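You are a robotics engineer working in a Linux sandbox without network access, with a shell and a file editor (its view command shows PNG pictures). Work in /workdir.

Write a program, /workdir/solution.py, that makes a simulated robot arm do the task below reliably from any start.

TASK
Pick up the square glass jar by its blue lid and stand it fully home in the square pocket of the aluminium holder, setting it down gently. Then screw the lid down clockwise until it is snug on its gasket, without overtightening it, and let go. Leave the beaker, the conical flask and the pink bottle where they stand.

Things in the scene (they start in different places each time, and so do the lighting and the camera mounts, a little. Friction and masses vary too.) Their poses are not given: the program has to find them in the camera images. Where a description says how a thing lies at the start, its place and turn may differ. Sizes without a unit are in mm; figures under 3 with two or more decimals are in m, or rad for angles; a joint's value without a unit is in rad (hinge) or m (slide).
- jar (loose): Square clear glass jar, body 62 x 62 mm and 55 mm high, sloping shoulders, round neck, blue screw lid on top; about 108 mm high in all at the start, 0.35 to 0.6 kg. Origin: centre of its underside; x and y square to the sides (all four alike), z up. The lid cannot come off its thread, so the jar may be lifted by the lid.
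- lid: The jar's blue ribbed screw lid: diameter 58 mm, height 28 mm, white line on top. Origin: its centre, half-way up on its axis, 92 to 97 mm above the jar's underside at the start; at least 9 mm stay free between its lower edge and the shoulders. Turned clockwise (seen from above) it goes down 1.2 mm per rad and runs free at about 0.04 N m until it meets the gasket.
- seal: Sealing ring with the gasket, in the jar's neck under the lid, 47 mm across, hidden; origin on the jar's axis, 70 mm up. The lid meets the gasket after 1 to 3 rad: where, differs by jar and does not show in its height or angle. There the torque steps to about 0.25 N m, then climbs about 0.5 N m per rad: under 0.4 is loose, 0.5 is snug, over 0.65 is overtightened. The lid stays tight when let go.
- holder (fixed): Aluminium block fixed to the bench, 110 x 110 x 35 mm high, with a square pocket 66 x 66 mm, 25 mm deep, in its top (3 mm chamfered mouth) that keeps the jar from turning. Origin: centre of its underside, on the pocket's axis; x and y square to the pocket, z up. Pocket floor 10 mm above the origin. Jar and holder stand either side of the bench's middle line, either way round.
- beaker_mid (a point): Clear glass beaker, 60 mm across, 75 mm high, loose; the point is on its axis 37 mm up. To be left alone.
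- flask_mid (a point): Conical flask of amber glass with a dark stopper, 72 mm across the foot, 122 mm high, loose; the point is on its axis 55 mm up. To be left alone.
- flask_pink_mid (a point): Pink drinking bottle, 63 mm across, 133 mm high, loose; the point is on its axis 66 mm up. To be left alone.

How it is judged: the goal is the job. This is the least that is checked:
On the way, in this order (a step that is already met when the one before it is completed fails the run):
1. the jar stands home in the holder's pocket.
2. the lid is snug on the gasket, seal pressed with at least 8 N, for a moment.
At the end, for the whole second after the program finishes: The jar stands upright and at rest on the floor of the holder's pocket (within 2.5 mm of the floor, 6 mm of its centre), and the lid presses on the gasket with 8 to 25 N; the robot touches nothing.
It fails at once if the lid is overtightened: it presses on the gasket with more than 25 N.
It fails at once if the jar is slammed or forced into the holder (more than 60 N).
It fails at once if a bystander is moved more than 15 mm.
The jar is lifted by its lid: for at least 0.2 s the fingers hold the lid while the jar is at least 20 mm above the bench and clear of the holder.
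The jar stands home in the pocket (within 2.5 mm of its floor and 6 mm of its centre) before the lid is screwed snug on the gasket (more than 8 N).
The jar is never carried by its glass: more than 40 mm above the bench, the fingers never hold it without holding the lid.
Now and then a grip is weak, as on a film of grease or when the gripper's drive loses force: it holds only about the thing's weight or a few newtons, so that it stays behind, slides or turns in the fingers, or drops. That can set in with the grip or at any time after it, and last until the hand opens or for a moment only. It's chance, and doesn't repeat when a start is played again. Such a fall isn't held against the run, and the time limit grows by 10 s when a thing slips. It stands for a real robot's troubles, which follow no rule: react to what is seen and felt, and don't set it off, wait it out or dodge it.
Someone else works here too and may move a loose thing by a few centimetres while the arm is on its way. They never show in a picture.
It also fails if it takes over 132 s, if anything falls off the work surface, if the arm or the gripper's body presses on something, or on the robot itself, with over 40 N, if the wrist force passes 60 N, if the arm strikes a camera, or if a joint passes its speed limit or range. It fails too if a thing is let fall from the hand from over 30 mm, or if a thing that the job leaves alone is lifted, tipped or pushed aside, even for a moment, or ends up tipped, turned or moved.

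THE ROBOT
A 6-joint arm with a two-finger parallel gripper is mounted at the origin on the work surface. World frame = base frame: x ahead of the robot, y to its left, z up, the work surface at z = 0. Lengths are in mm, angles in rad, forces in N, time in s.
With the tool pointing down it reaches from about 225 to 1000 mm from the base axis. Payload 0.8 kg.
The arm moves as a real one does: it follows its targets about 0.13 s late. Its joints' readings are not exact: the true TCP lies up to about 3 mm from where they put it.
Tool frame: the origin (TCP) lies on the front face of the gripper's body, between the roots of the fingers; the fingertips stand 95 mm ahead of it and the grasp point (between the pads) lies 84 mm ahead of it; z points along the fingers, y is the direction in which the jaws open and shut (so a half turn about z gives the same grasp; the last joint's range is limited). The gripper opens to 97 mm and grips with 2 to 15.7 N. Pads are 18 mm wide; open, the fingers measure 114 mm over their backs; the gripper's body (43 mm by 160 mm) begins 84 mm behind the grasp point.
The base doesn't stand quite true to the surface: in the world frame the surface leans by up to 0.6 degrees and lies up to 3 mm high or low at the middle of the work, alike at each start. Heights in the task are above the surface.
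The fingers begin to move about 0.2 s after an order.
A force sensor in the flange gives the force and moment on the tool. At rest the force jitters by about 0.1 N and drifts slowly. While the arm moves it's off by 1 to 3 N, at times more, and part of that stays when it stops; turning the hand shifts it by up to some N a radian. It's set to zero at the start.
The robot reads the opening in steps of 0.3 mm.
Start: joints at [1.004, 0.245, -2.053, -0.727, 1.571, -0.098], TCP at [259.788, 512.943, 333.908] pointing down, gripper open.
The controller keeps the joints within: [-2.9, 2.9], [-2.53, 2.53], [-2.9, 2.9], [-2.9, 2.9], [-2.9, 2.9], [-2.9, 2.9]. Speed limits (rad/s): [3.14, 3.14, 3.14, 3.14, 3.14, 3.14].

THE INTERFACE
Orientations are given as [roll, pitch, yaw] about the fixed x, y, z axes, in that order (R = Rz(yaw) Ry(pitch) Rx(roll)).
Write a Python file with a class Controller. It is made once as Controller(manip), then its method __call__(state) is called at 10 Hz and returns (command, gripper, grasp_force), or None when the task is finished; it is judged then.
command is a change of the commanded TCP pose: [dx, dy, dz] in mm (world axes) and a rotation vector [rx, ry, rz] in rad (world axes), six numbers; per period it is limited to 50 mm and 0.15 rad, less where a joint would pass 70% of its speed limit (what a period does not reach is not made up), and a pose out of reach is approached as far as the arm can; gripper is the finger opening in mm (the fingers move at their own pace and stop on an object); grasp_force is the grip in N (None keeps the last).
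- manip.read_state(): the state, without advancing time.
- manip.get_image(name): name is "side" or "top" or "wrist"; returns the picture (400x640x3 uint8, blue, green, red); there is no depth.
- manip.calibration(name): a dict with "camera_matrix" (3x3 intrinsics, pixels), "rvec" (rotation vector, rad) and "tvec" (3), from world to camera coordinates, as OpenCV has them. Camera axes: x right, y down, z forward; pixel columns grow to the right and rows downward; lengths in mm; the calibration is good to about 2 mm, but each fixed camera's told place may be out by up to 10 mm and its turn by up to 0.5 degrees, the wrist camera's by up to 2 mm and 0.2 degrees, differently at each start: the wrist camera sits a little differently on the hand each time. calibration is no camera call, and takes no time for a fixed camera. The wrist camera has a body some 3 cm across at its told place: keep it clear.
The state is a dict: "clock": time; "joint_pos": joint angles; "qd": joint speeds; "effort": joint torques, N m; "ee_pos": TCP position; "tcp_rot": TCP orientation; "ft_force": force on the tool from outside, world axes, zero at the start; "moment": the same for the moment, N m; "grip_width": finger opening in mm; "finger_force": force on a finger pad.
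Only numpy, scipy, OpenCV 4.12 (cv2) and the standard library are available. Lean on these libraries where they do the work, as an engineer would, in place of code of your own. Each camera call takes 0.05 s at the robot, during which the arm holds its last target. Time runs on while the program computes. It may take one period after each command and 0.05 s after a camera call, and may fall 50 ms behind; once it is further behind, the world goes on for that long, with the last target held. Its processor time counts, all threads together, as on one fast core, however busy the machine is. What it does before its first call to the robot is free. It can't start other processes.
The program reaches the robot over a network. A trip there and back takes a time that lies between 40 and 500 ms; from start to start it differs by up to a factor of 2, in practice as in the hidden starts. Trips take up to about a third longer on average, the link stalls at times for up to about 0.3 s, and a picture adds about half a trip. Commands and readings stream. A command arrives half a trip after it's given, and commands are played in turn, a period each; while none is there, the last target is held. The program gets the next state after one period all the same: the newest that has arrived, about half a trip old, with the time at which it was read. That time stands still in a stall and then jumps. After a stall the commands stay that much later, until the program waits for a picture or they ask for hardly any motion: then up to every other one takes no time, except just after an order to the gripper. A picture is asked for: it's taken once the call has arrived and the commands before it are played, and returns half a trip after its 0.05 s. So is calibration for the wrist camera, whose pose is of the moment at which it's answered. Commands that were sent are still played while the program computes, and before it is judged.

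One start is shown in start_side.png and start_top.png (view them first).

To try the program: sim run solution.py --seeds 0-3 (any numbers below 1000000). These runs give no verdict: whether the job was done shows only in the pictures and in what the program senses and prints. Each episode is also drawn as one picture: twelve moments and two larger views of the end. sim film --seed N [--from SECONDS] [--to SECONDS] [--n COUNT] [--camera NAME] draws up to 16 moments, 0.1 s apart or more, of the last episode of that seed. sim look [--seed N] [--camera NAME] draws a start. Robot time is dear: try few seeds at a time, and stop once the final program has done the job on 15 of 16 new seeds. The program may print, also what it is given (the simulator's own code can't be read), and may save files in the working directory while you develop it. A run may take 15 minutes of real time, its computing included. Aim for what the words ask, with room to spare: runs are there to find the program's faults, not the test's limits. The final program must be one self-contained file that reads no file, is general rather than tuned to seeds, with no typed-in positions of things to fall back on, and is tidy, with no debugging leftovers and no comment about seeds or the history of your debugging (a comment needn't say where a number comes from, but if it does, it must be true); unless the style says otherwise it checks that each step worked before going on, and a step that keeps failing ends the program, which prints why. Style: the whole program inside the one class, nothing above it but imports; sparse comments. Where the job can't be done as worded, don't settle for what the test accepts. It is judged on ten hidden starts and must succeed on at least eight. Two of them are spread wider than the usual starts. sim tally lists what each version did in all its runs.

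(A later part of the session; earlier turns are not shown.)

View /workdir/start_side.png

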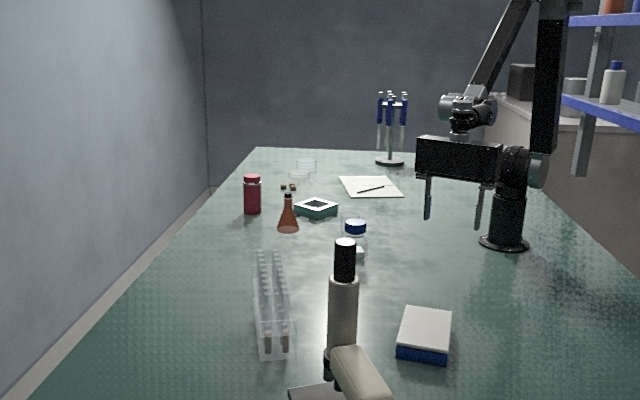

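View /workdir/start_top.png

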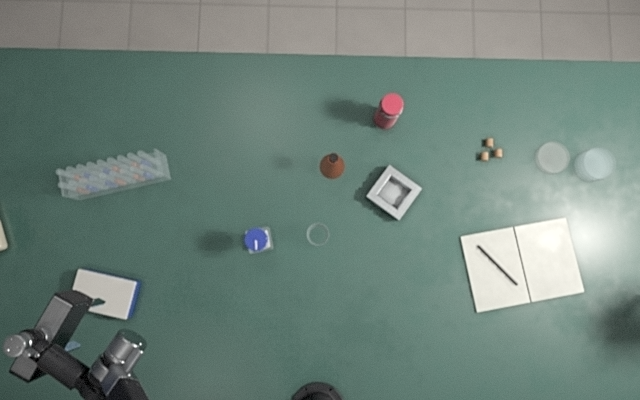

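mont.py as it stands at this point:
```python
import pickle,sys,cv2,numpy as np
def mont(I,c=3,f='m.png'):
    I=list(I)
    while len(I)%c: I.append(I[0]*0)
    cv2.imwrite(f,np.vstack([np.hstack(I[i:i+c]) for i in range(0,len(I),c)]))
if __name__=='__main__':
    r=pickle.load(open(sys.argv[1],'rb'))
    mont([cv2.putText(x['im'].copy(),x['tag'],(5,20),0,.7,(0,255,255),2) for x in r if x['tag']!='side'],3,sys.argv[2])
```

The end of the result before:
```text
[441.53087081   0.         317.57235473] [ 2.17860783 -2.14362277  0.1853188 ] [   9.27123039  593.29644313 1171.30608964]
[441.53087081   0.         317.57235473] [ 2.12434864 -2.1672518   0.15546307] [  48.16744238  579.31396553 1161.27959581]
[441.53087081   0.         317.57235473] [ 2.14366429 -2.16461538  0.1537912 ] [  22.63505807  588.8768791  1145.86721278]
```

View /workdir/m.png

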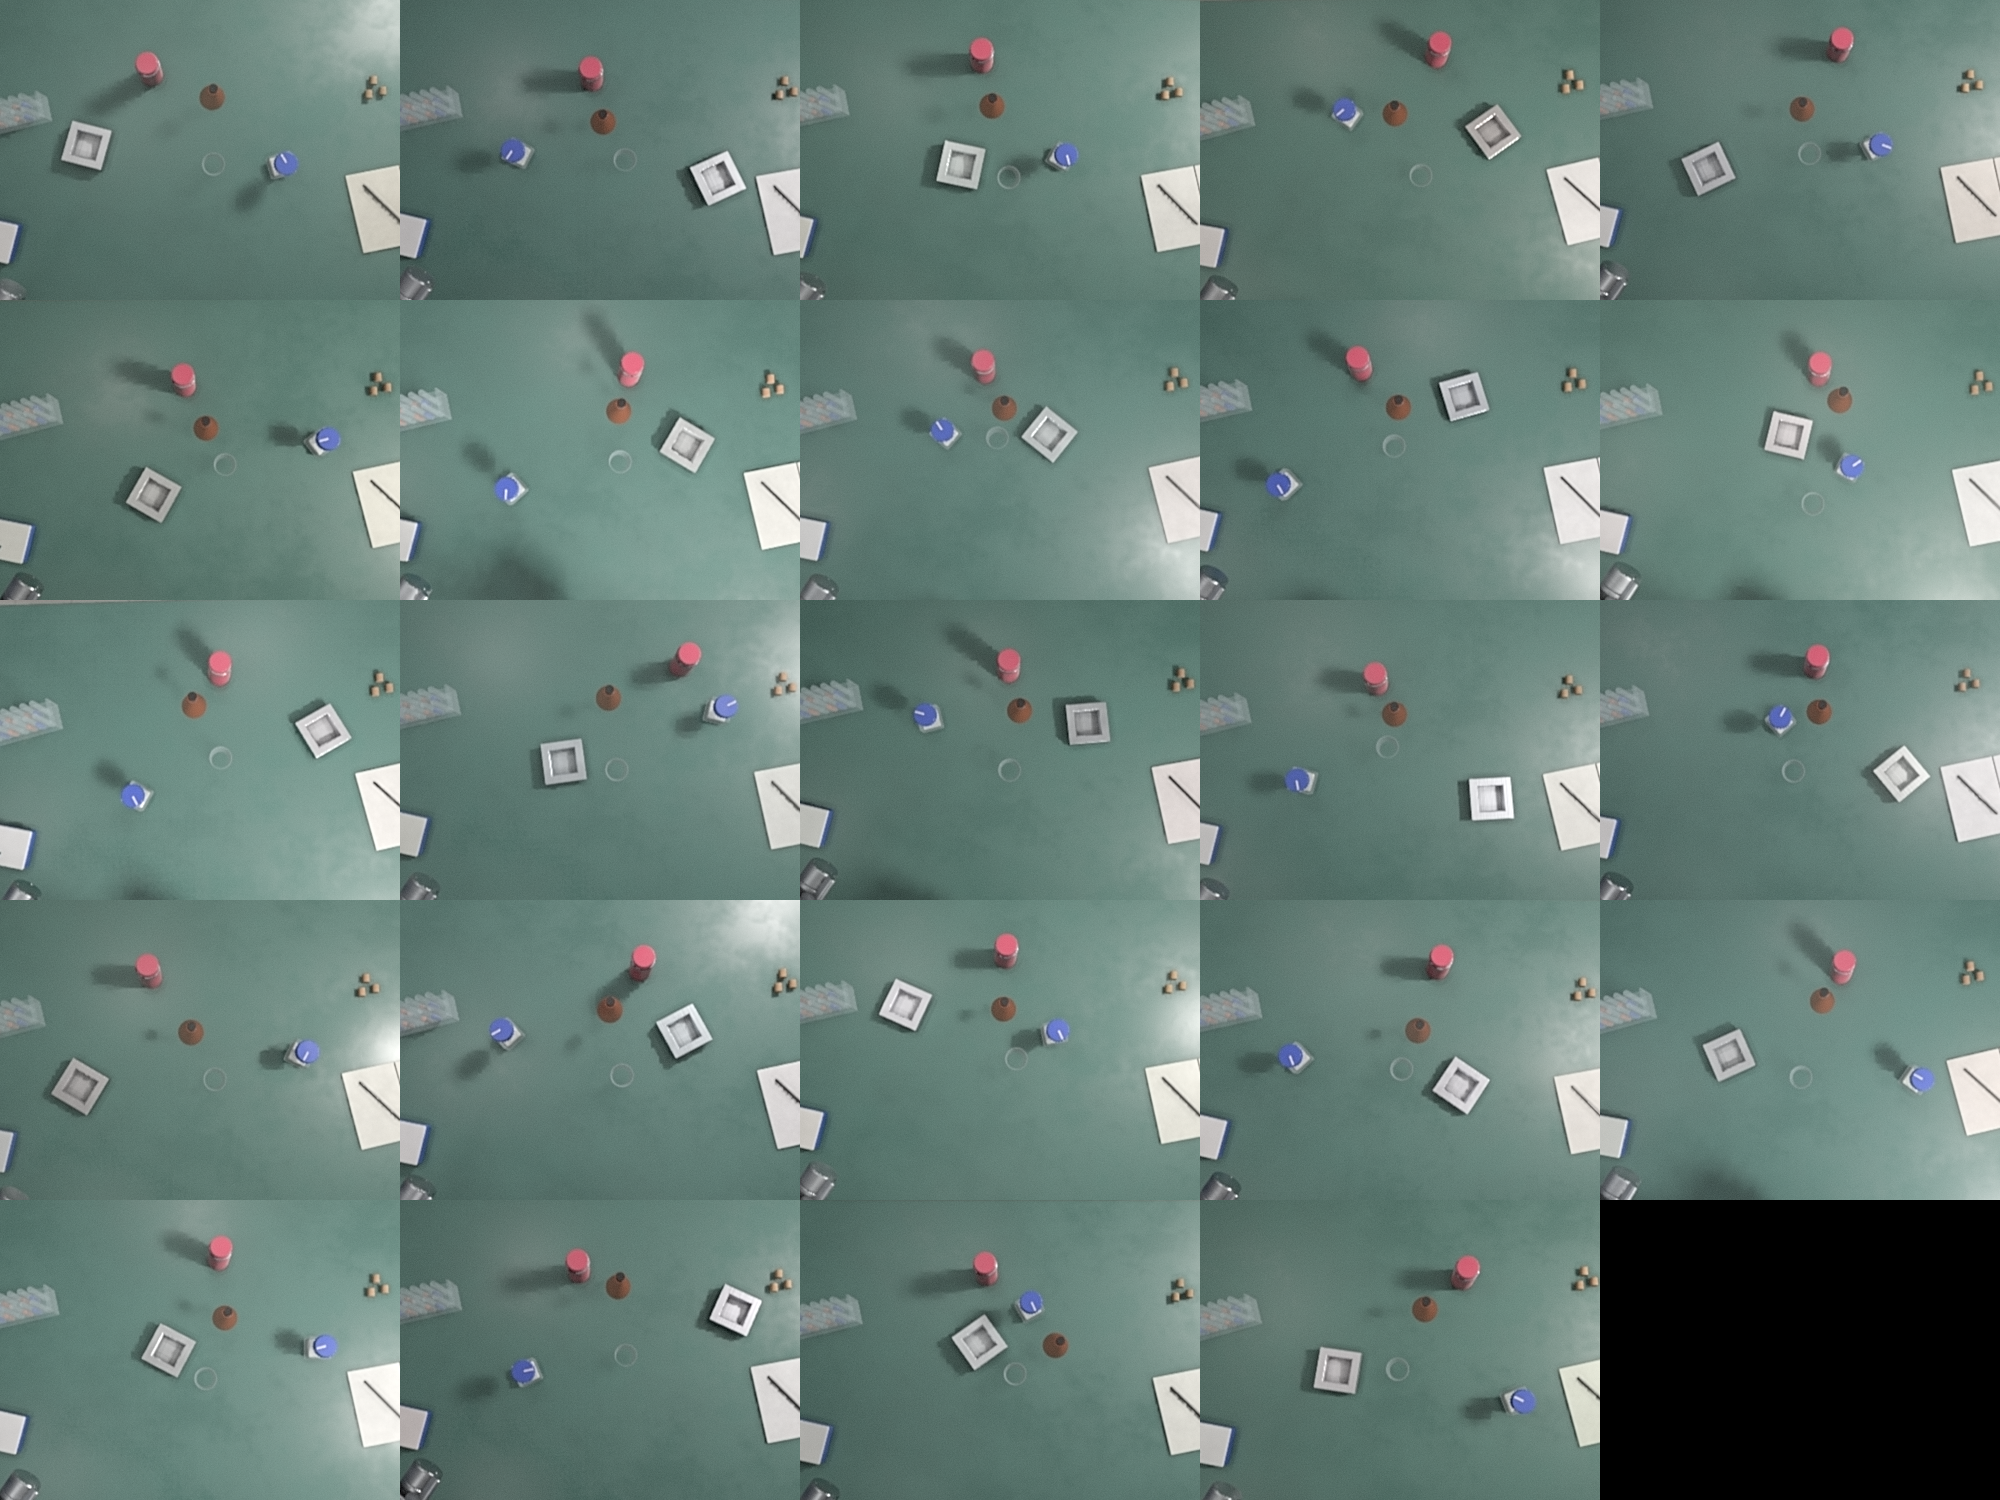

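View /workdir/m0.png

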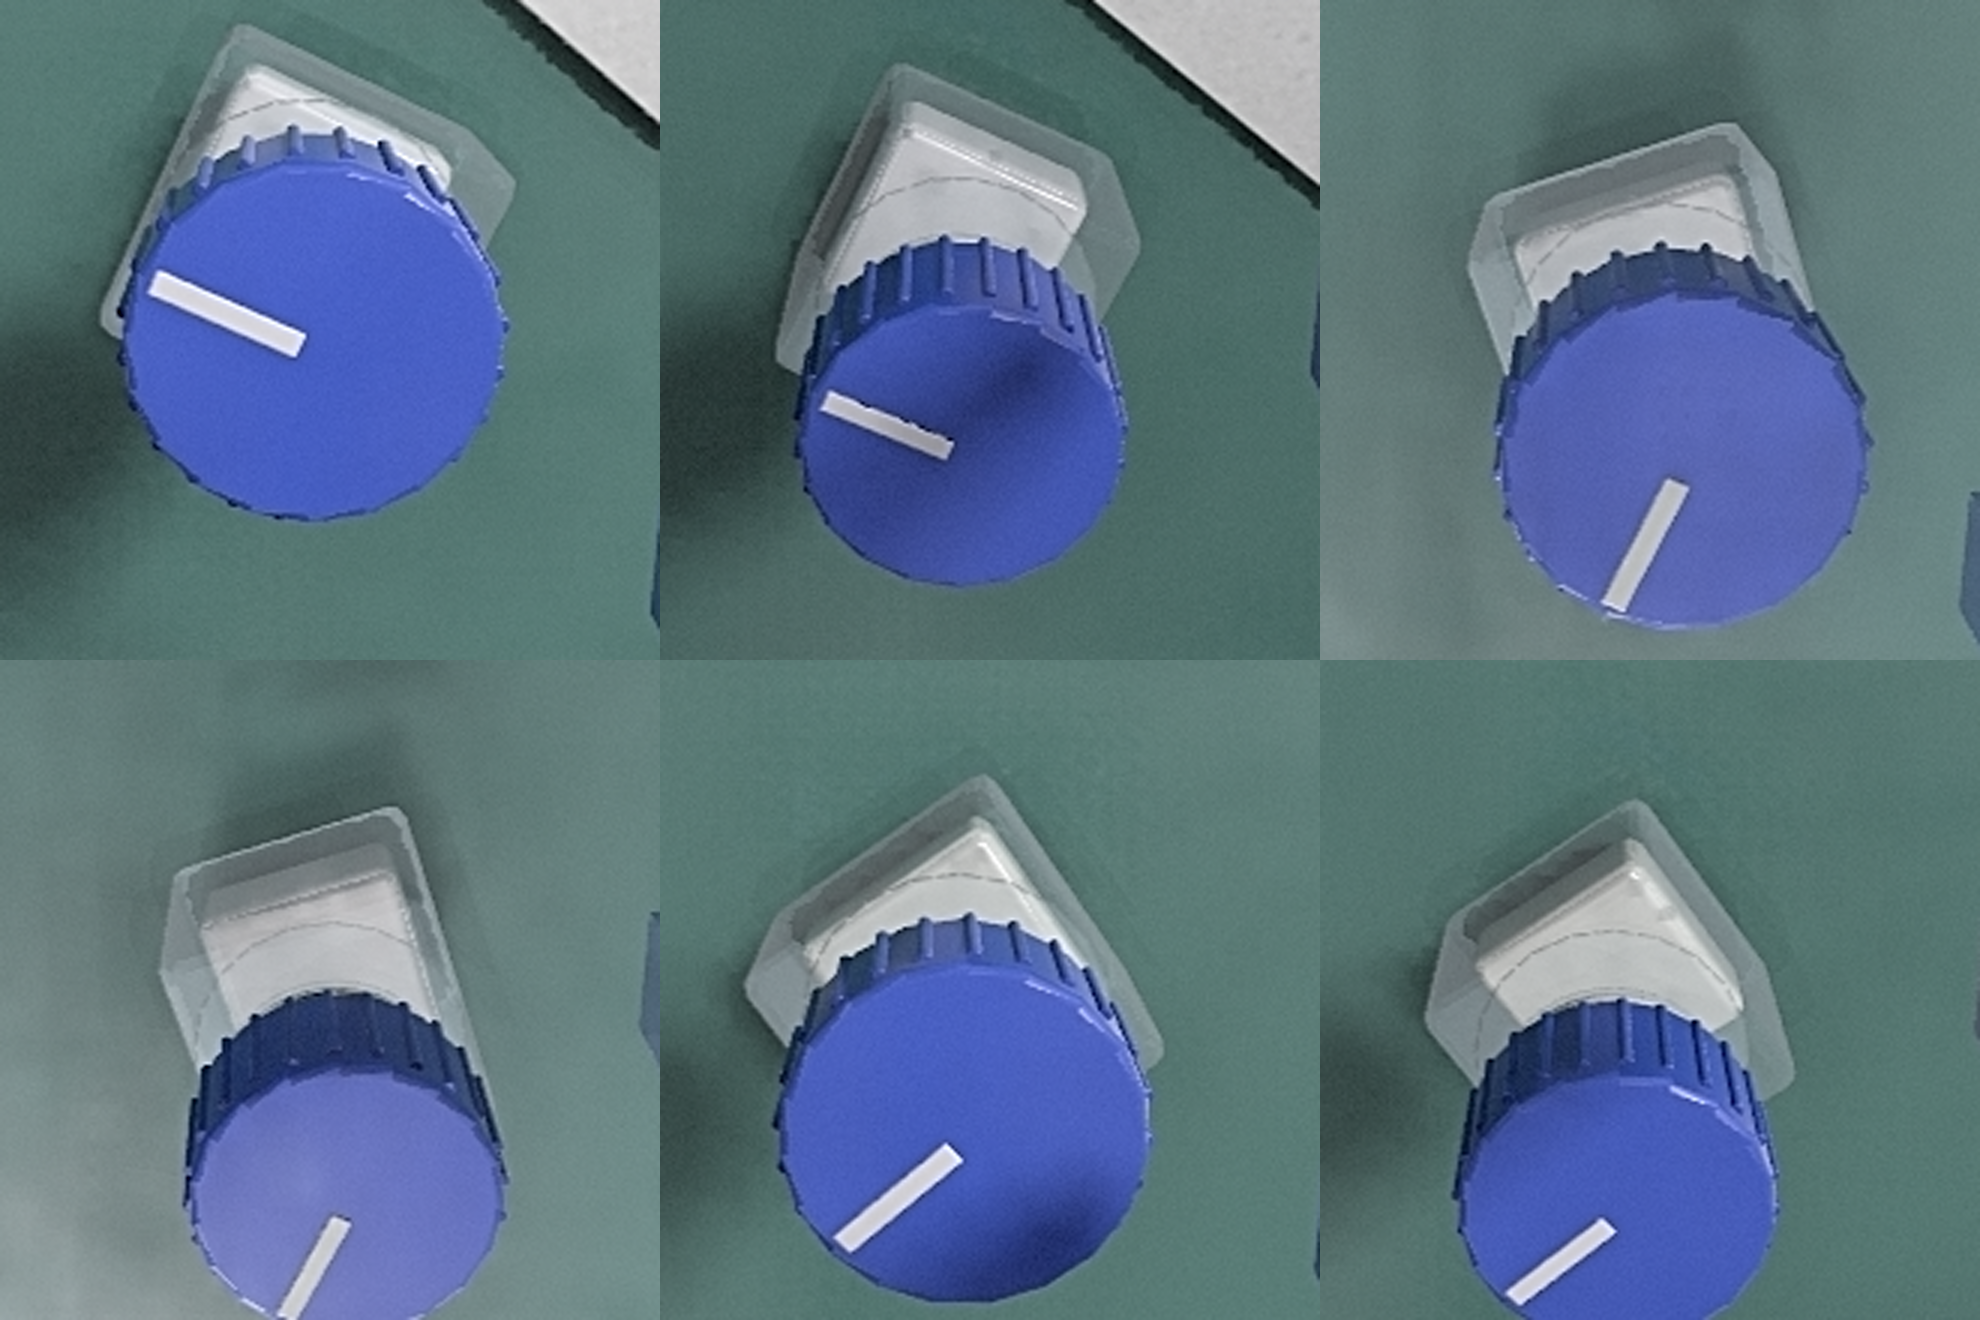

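```bash
cd /workdir; cat > vis.py <<'E'
import cv2
import numpy as np
from scipy.optimize import least_squares


class Controller:
    LID_R, LID_H, JAR_H = 29.0, 28.0, 108.5
    HOLDER_H, POCKET_DEPTH = 35.0, 25.0

    # ---------------------------------------------------------------- vision

    @staticmethod
    def project(cam, points):
        h = points @ cam[:, :3].T + cam[:, 3]
        return h[..., :2] / h[..., 2:]

    @staticmethod
    def eye(cam):
        return -np.linalg.solve(cam[:, :3], cam[:, 3])

    @staticmethod
    def spin(yaw):
        return np.array([[np.cos(yaw), -np.sin(yaw)], [np.sin(yaw), np.cos(yaw)]])

    @staticmethod
    def blueness(image):
        b, g, r = cv2.split(image.astype(np.float32))
        return np.clip((b - np.maximum(g, r)) / (b + 15) / 0.25, 0, 1)

    @staticmethod
    def greyness(image):
        b, g, r = cv2.split(image.astype(np.float32))
        return np.clip(1 - (abs(g - r) + abs(g - b)) / (g + 10) / 0.4, 0, 1)

    def match(self, feature, cam, z, centre, reach, step, kernels):
        """Best place for any kernel on the plane at height z: (score, xy, kernel index)."""
        size = (2 * np.asarray(reach) / step).astype(int) + 1
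        corner = np.asarray(centre) - reach
        plane = np.array([[step, 0, corner[0]], [0, step, corner[1]], [0, 0, z], [0, 0, 1]])
        flat = cv2.warpPerspective(feature, cam @ plane, tuple(size),
                                   flags=cv2.INTER_LINEAR | cv2.WARP_INVERSE_MAP)
        scores = np.array([cv2.filter2D(flat, -1, k, borderType=cv2.BORDER_CONSTANT) for k in kernels])
        k, row, col = np.unravel_index(scores.argmax(), scores.shape)
        return scores[k, row, col], corner + step * np.array([col, row]), k

    @staticmethod
    def band(inner, outer, step, yaw=None):
        """Kernel: mean over the inner band of radii less that over the outer; square if yaw is given."""
        n = int(outer[1] * (1 if yaw is None else 1.42) / step) + 1
        y, x = np.mgrid[-n:n + 1, -n:n + 1] * step
        if yaw is None:
            d = np.hypot(x, y)
        else:
            d = np.maximum(abs(x * np.cos(yaw) + y * np.sin(yaw)), abs(y * np.cos(yaw) - x * np.sin(yaw)))
        a, b = ((lo <= d) & (d <= hi) for lo, hi in (inner, outer))
        return (a / a.sum() - b / b.sum()).astype(np.float32)

    def spot_disc(self, feature, cam, z, radius, centre, reach, step=2.5):
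        kernel = self.band((0, radius - 3), (radius + 5, radius + 14), step)
        return self.match(feature, cam, z, centre, reach, step, [kernel])[:2]

    def spot_holder(self, image, cam, centre, reach):
        yaws = np.arange(12) * np.pi / 24
        kernels = [self.band((38, 53), (58, 68), 2.5, yaw) for yaw in yaws]
        score, xy, k = self.match(self.greyness(image), cam, self.HOLDER_H, centre, reach, 2.5, kernels)
        return score, np.r_[xy, self.HOLDER_H, yaws[k]]

    def spot_bystanders(self, image, cam, centre, reach, taken):
        b, g, r = cv2.split(image.astype(np.float32))
        red = np.clip((r - g) / (r + 15) / 0.25, 0, 1)
        pink = red * (b > 0.97 * g)
        amber = red * (b < 0.85 * g)
        bottle = self.spot_disc(pink, cam, 66, 36, centre, reach)
        flask = self.spot_disc(amber, cam, 15, 34, centre, reach)
        ridge = np.clip(cv2.morphologyEx(cv2.GaussianBlur(r, (0, 0), 0.7), cv2.MORPH_TOPHAT, np.ones((5, 5))) / 12, 0, 1)
        for p, radius in taken:
            u = self.project(cam, np.array([p, p + (radius, 0, 0)]))
            cv2.circle(ridge, u[0].astype(int), int(np.linalg.norm(u[1] - u[0])), 0, -1)
        kernel = self.band((26, 31), (35, 42), 1.5)
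        inside = self.band((26, 31), (0, 20), 1.5)
        inside = np.pad(inside, (len(kernel) - len(inside)) // 2) if len(inside) < len(kernel) else inside
        beaker = self.match(ridge, cam, 75, centre, reach, 1.5, [kernel])[:2]
        return bottle, flask, beaker
E
cat > t1.py <<'E'
import pickle,glob,time,cv2,numpy as np
from vis import Controller
from mont import mont
c=Controller()
def P(k): return k['camera_matrix']@np.c_[cv2.Rodrigues(k['rvec'])[0],k['tvec']]
cam=P(pickle.load(open('d/p_569_-191.pk','rb'))[0]['k'])
I=[]
for s in range(30):
    im=cv2.imread(f'tops/{s}.png'); t=time.process_time()
    C,Rr=(560,0),(360,500)
    l=c.spot_disc(c.blueness(im),cam,105,30,C,Rr); h=c.spot_holder(im,cam,C,Rr)
    b=c.spot_bystanders(im,cam,C,(360,330),[(np.r_[l[1],80],45),(h[1][:3],60)])
    print(s,*[f'{x[0]:.2f} {x[1][:2].round()}' for x in (l,h,*b)],f'{time.process_time()-t:.2f}')
    for x,z in zip((l,h,*b),(105,35,66,15,75)):
        cv2.drawMarker(im,c.project(cam,np.r_[x[1][:2],z]).astype(int),(0,255,255),0,8)
    I.append(im[70:370,120:520])
mont(I,6)
E
python3 t1.py
```

View /workdir/m.png

```text
0 0.96 [ 570. -192.] 0.51 [468. 315.] 0.77 [822. -80.] 0.67 [600.  15.] 0.80 [508.  10.] 0.12
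1 0.97 [410. 300.] 0.52 [ 425. -130.] 0.77 [ 772. -105.] 0.78 [655.  15.] 0.81 [474.  33.] 0.10
2 0.96 [ 390. -315.] 0.52 [628. 275.] 0.76 [795. -50.] 0.77 [675.   2.] 0.74 [515.  32.] 0.10
3 0.96 [382. 225.] 0.56 [ 410. -230.] 0.78 [825.  45.] 0.74 [685. -12.] 0.72 [515. -36.] 0.10
4 0.96 [ 520. -285.] 0.54 [560. 272.] 0.75 [ 798. -108.] 0.75 [655.  -5.] 0.68 [474.  28.] 0.10
5 0.97 [520.  72.] 0.57 [ 545. -242.] 0.77 [800.  50.] 0.76 [658.  48.] 0.69 [572. -15.] 0.10
6 0.96 [ 495. -202.] 0.52 [552. 315.] 0.79 [768. 152.] 0.33 [685. -25.] 0.75 [497. -22.] 0.10
7 0.96 [532. 232.] 0.49 [ 460. -300.] 0.78 [752.  35.] 0.69 [615.   0.] 0.71 [508. -52.] 0.10
8 0.96 [ 518. -155.] 0.54 [500. 118.] 0.77 [805.  60.] 0.75 [660.  32.] 0.86 [462.  -9.] 0.10
9 0.97 [635. 152.] 0.55 [ 585. -240.] 0.75 [820. -98.] 0.77 [638.  22.] 0.73 [467. -40.] 0.10
10 0.97 [ 542. -192.] 0.52 [490. 258.] 0.78 [ 832. -102.] 0.42 [650.   2.] 0.70 [524. -12.] 0.10
11 0.96 [ 555. -312.] 0.61 [420. 135.] 0.79 [730.  55.] 0.71 [598.  -8.] 0.70 [496. -52.] 0.10
12 0.95 [438. 248.] 0.57 [ 548. -222.] 0.77 [762. -75.] 0.71 [642. -42.] 0.77 [502. -39.] 0.10
13 0.96 [582. 158.] 0.50 [ 580. -122.] 0.78 [772.  55.] 0.48 [652.  -5.] 0.64 [564.  18.] 0.10
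14 0.96 [448. 318.] 0.52 [ 682. -165.] 0.79 [780. 122.] 0.67 [655.  12.] 0.75 [544.  27.] 0.10
15 0.95 [ 488. -118.] 0.48 [578.  42.] 0.78 [765. -45.] 0.44 [ 660. -108.] 0.72 [395. -20.] 0.10
16 0.96 [420. 182.] 0.60 [ 588. -322.] 0.77 [768. -42.] 0.69 [660.  25.] 0.74 [512. -40.] 0.10
17 0.95 [ 640. -310.] 0.51 [508. 110.] 0.82 [ 792. -230.] 0.34 [680. -18.] 0.77 [482. -30.] 0.09
18 0.97 [622. 202.] 0.59 [ 608. -228.] 0.79 [772. -12.] 0.68 [645. -45.] 0.76 [480. -12.] 0.10
19 0.96 [458. 270.] 0.44 [ 405. -228.] 0.80 [735.  75.] 0.55 [635.  22.] 0.65 [542.  44.] 0.10
20 0.96 [615.  62.] 0.40 [ 352. -448.] 0.78 [785. -38.] 0.62 [642. -42.] 0.82 [479.  30.] 0.10
21 0.96 [ 525. -258.] 0.52 [445. 330.] 0.80 [760. 150.] 0.37 [585.  32.] 0.73 [458. -26.] 0.10
22 0.95 [585. 262.] 0.50 [ 868. -448.] 0.80 [ 782. -108.] 0.63 [648. -18.] 0.82 [467. -44.] 0.10
23 0.96 [ 580. -135.] 0.51 [662. 268.] 0.77 [815.  -8.] 0.64 [650.   0.] 0.66 [509. -30.] 0.10
24 0.95 [520. 288.] 0.45 [ 442. -150.] 0.76 [ 785. -102.] 0.08 [575. -62.] 0.83 [484.   9.] 0.10
25 0.96 [ 455. -292.] 0.53 [525. 202.] 0.79 [ 770. -108.] 0.39 [660. -62.] 0.76 [462.  10.] 0.10
26 0.95 [ 538. -305.] 0.58 [538.  95.] 0.78 [810. -45.] 0.44 [625. -60.] 0.80 [460.  -2.] 0.10
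27 0.97 [478. 205.] 0.49 [ 445. -450.] 0.77 [770.  70.] 0.73 [712. -42.] 0.67 [520. -54.] 0.09
28 0.97 [652. -68.] 0.58 [560.  68.] 0.78 [765.  50.] 0.59 [ 550. -140.] 0.78 [472. -26.] 0.10
29 0.96 [ 400. -292.] 0.59 [485. 178.] 0.78 [ 752. -170.] 0.73 [650. -60.] 0.85 [484.  20.] 0.10
```

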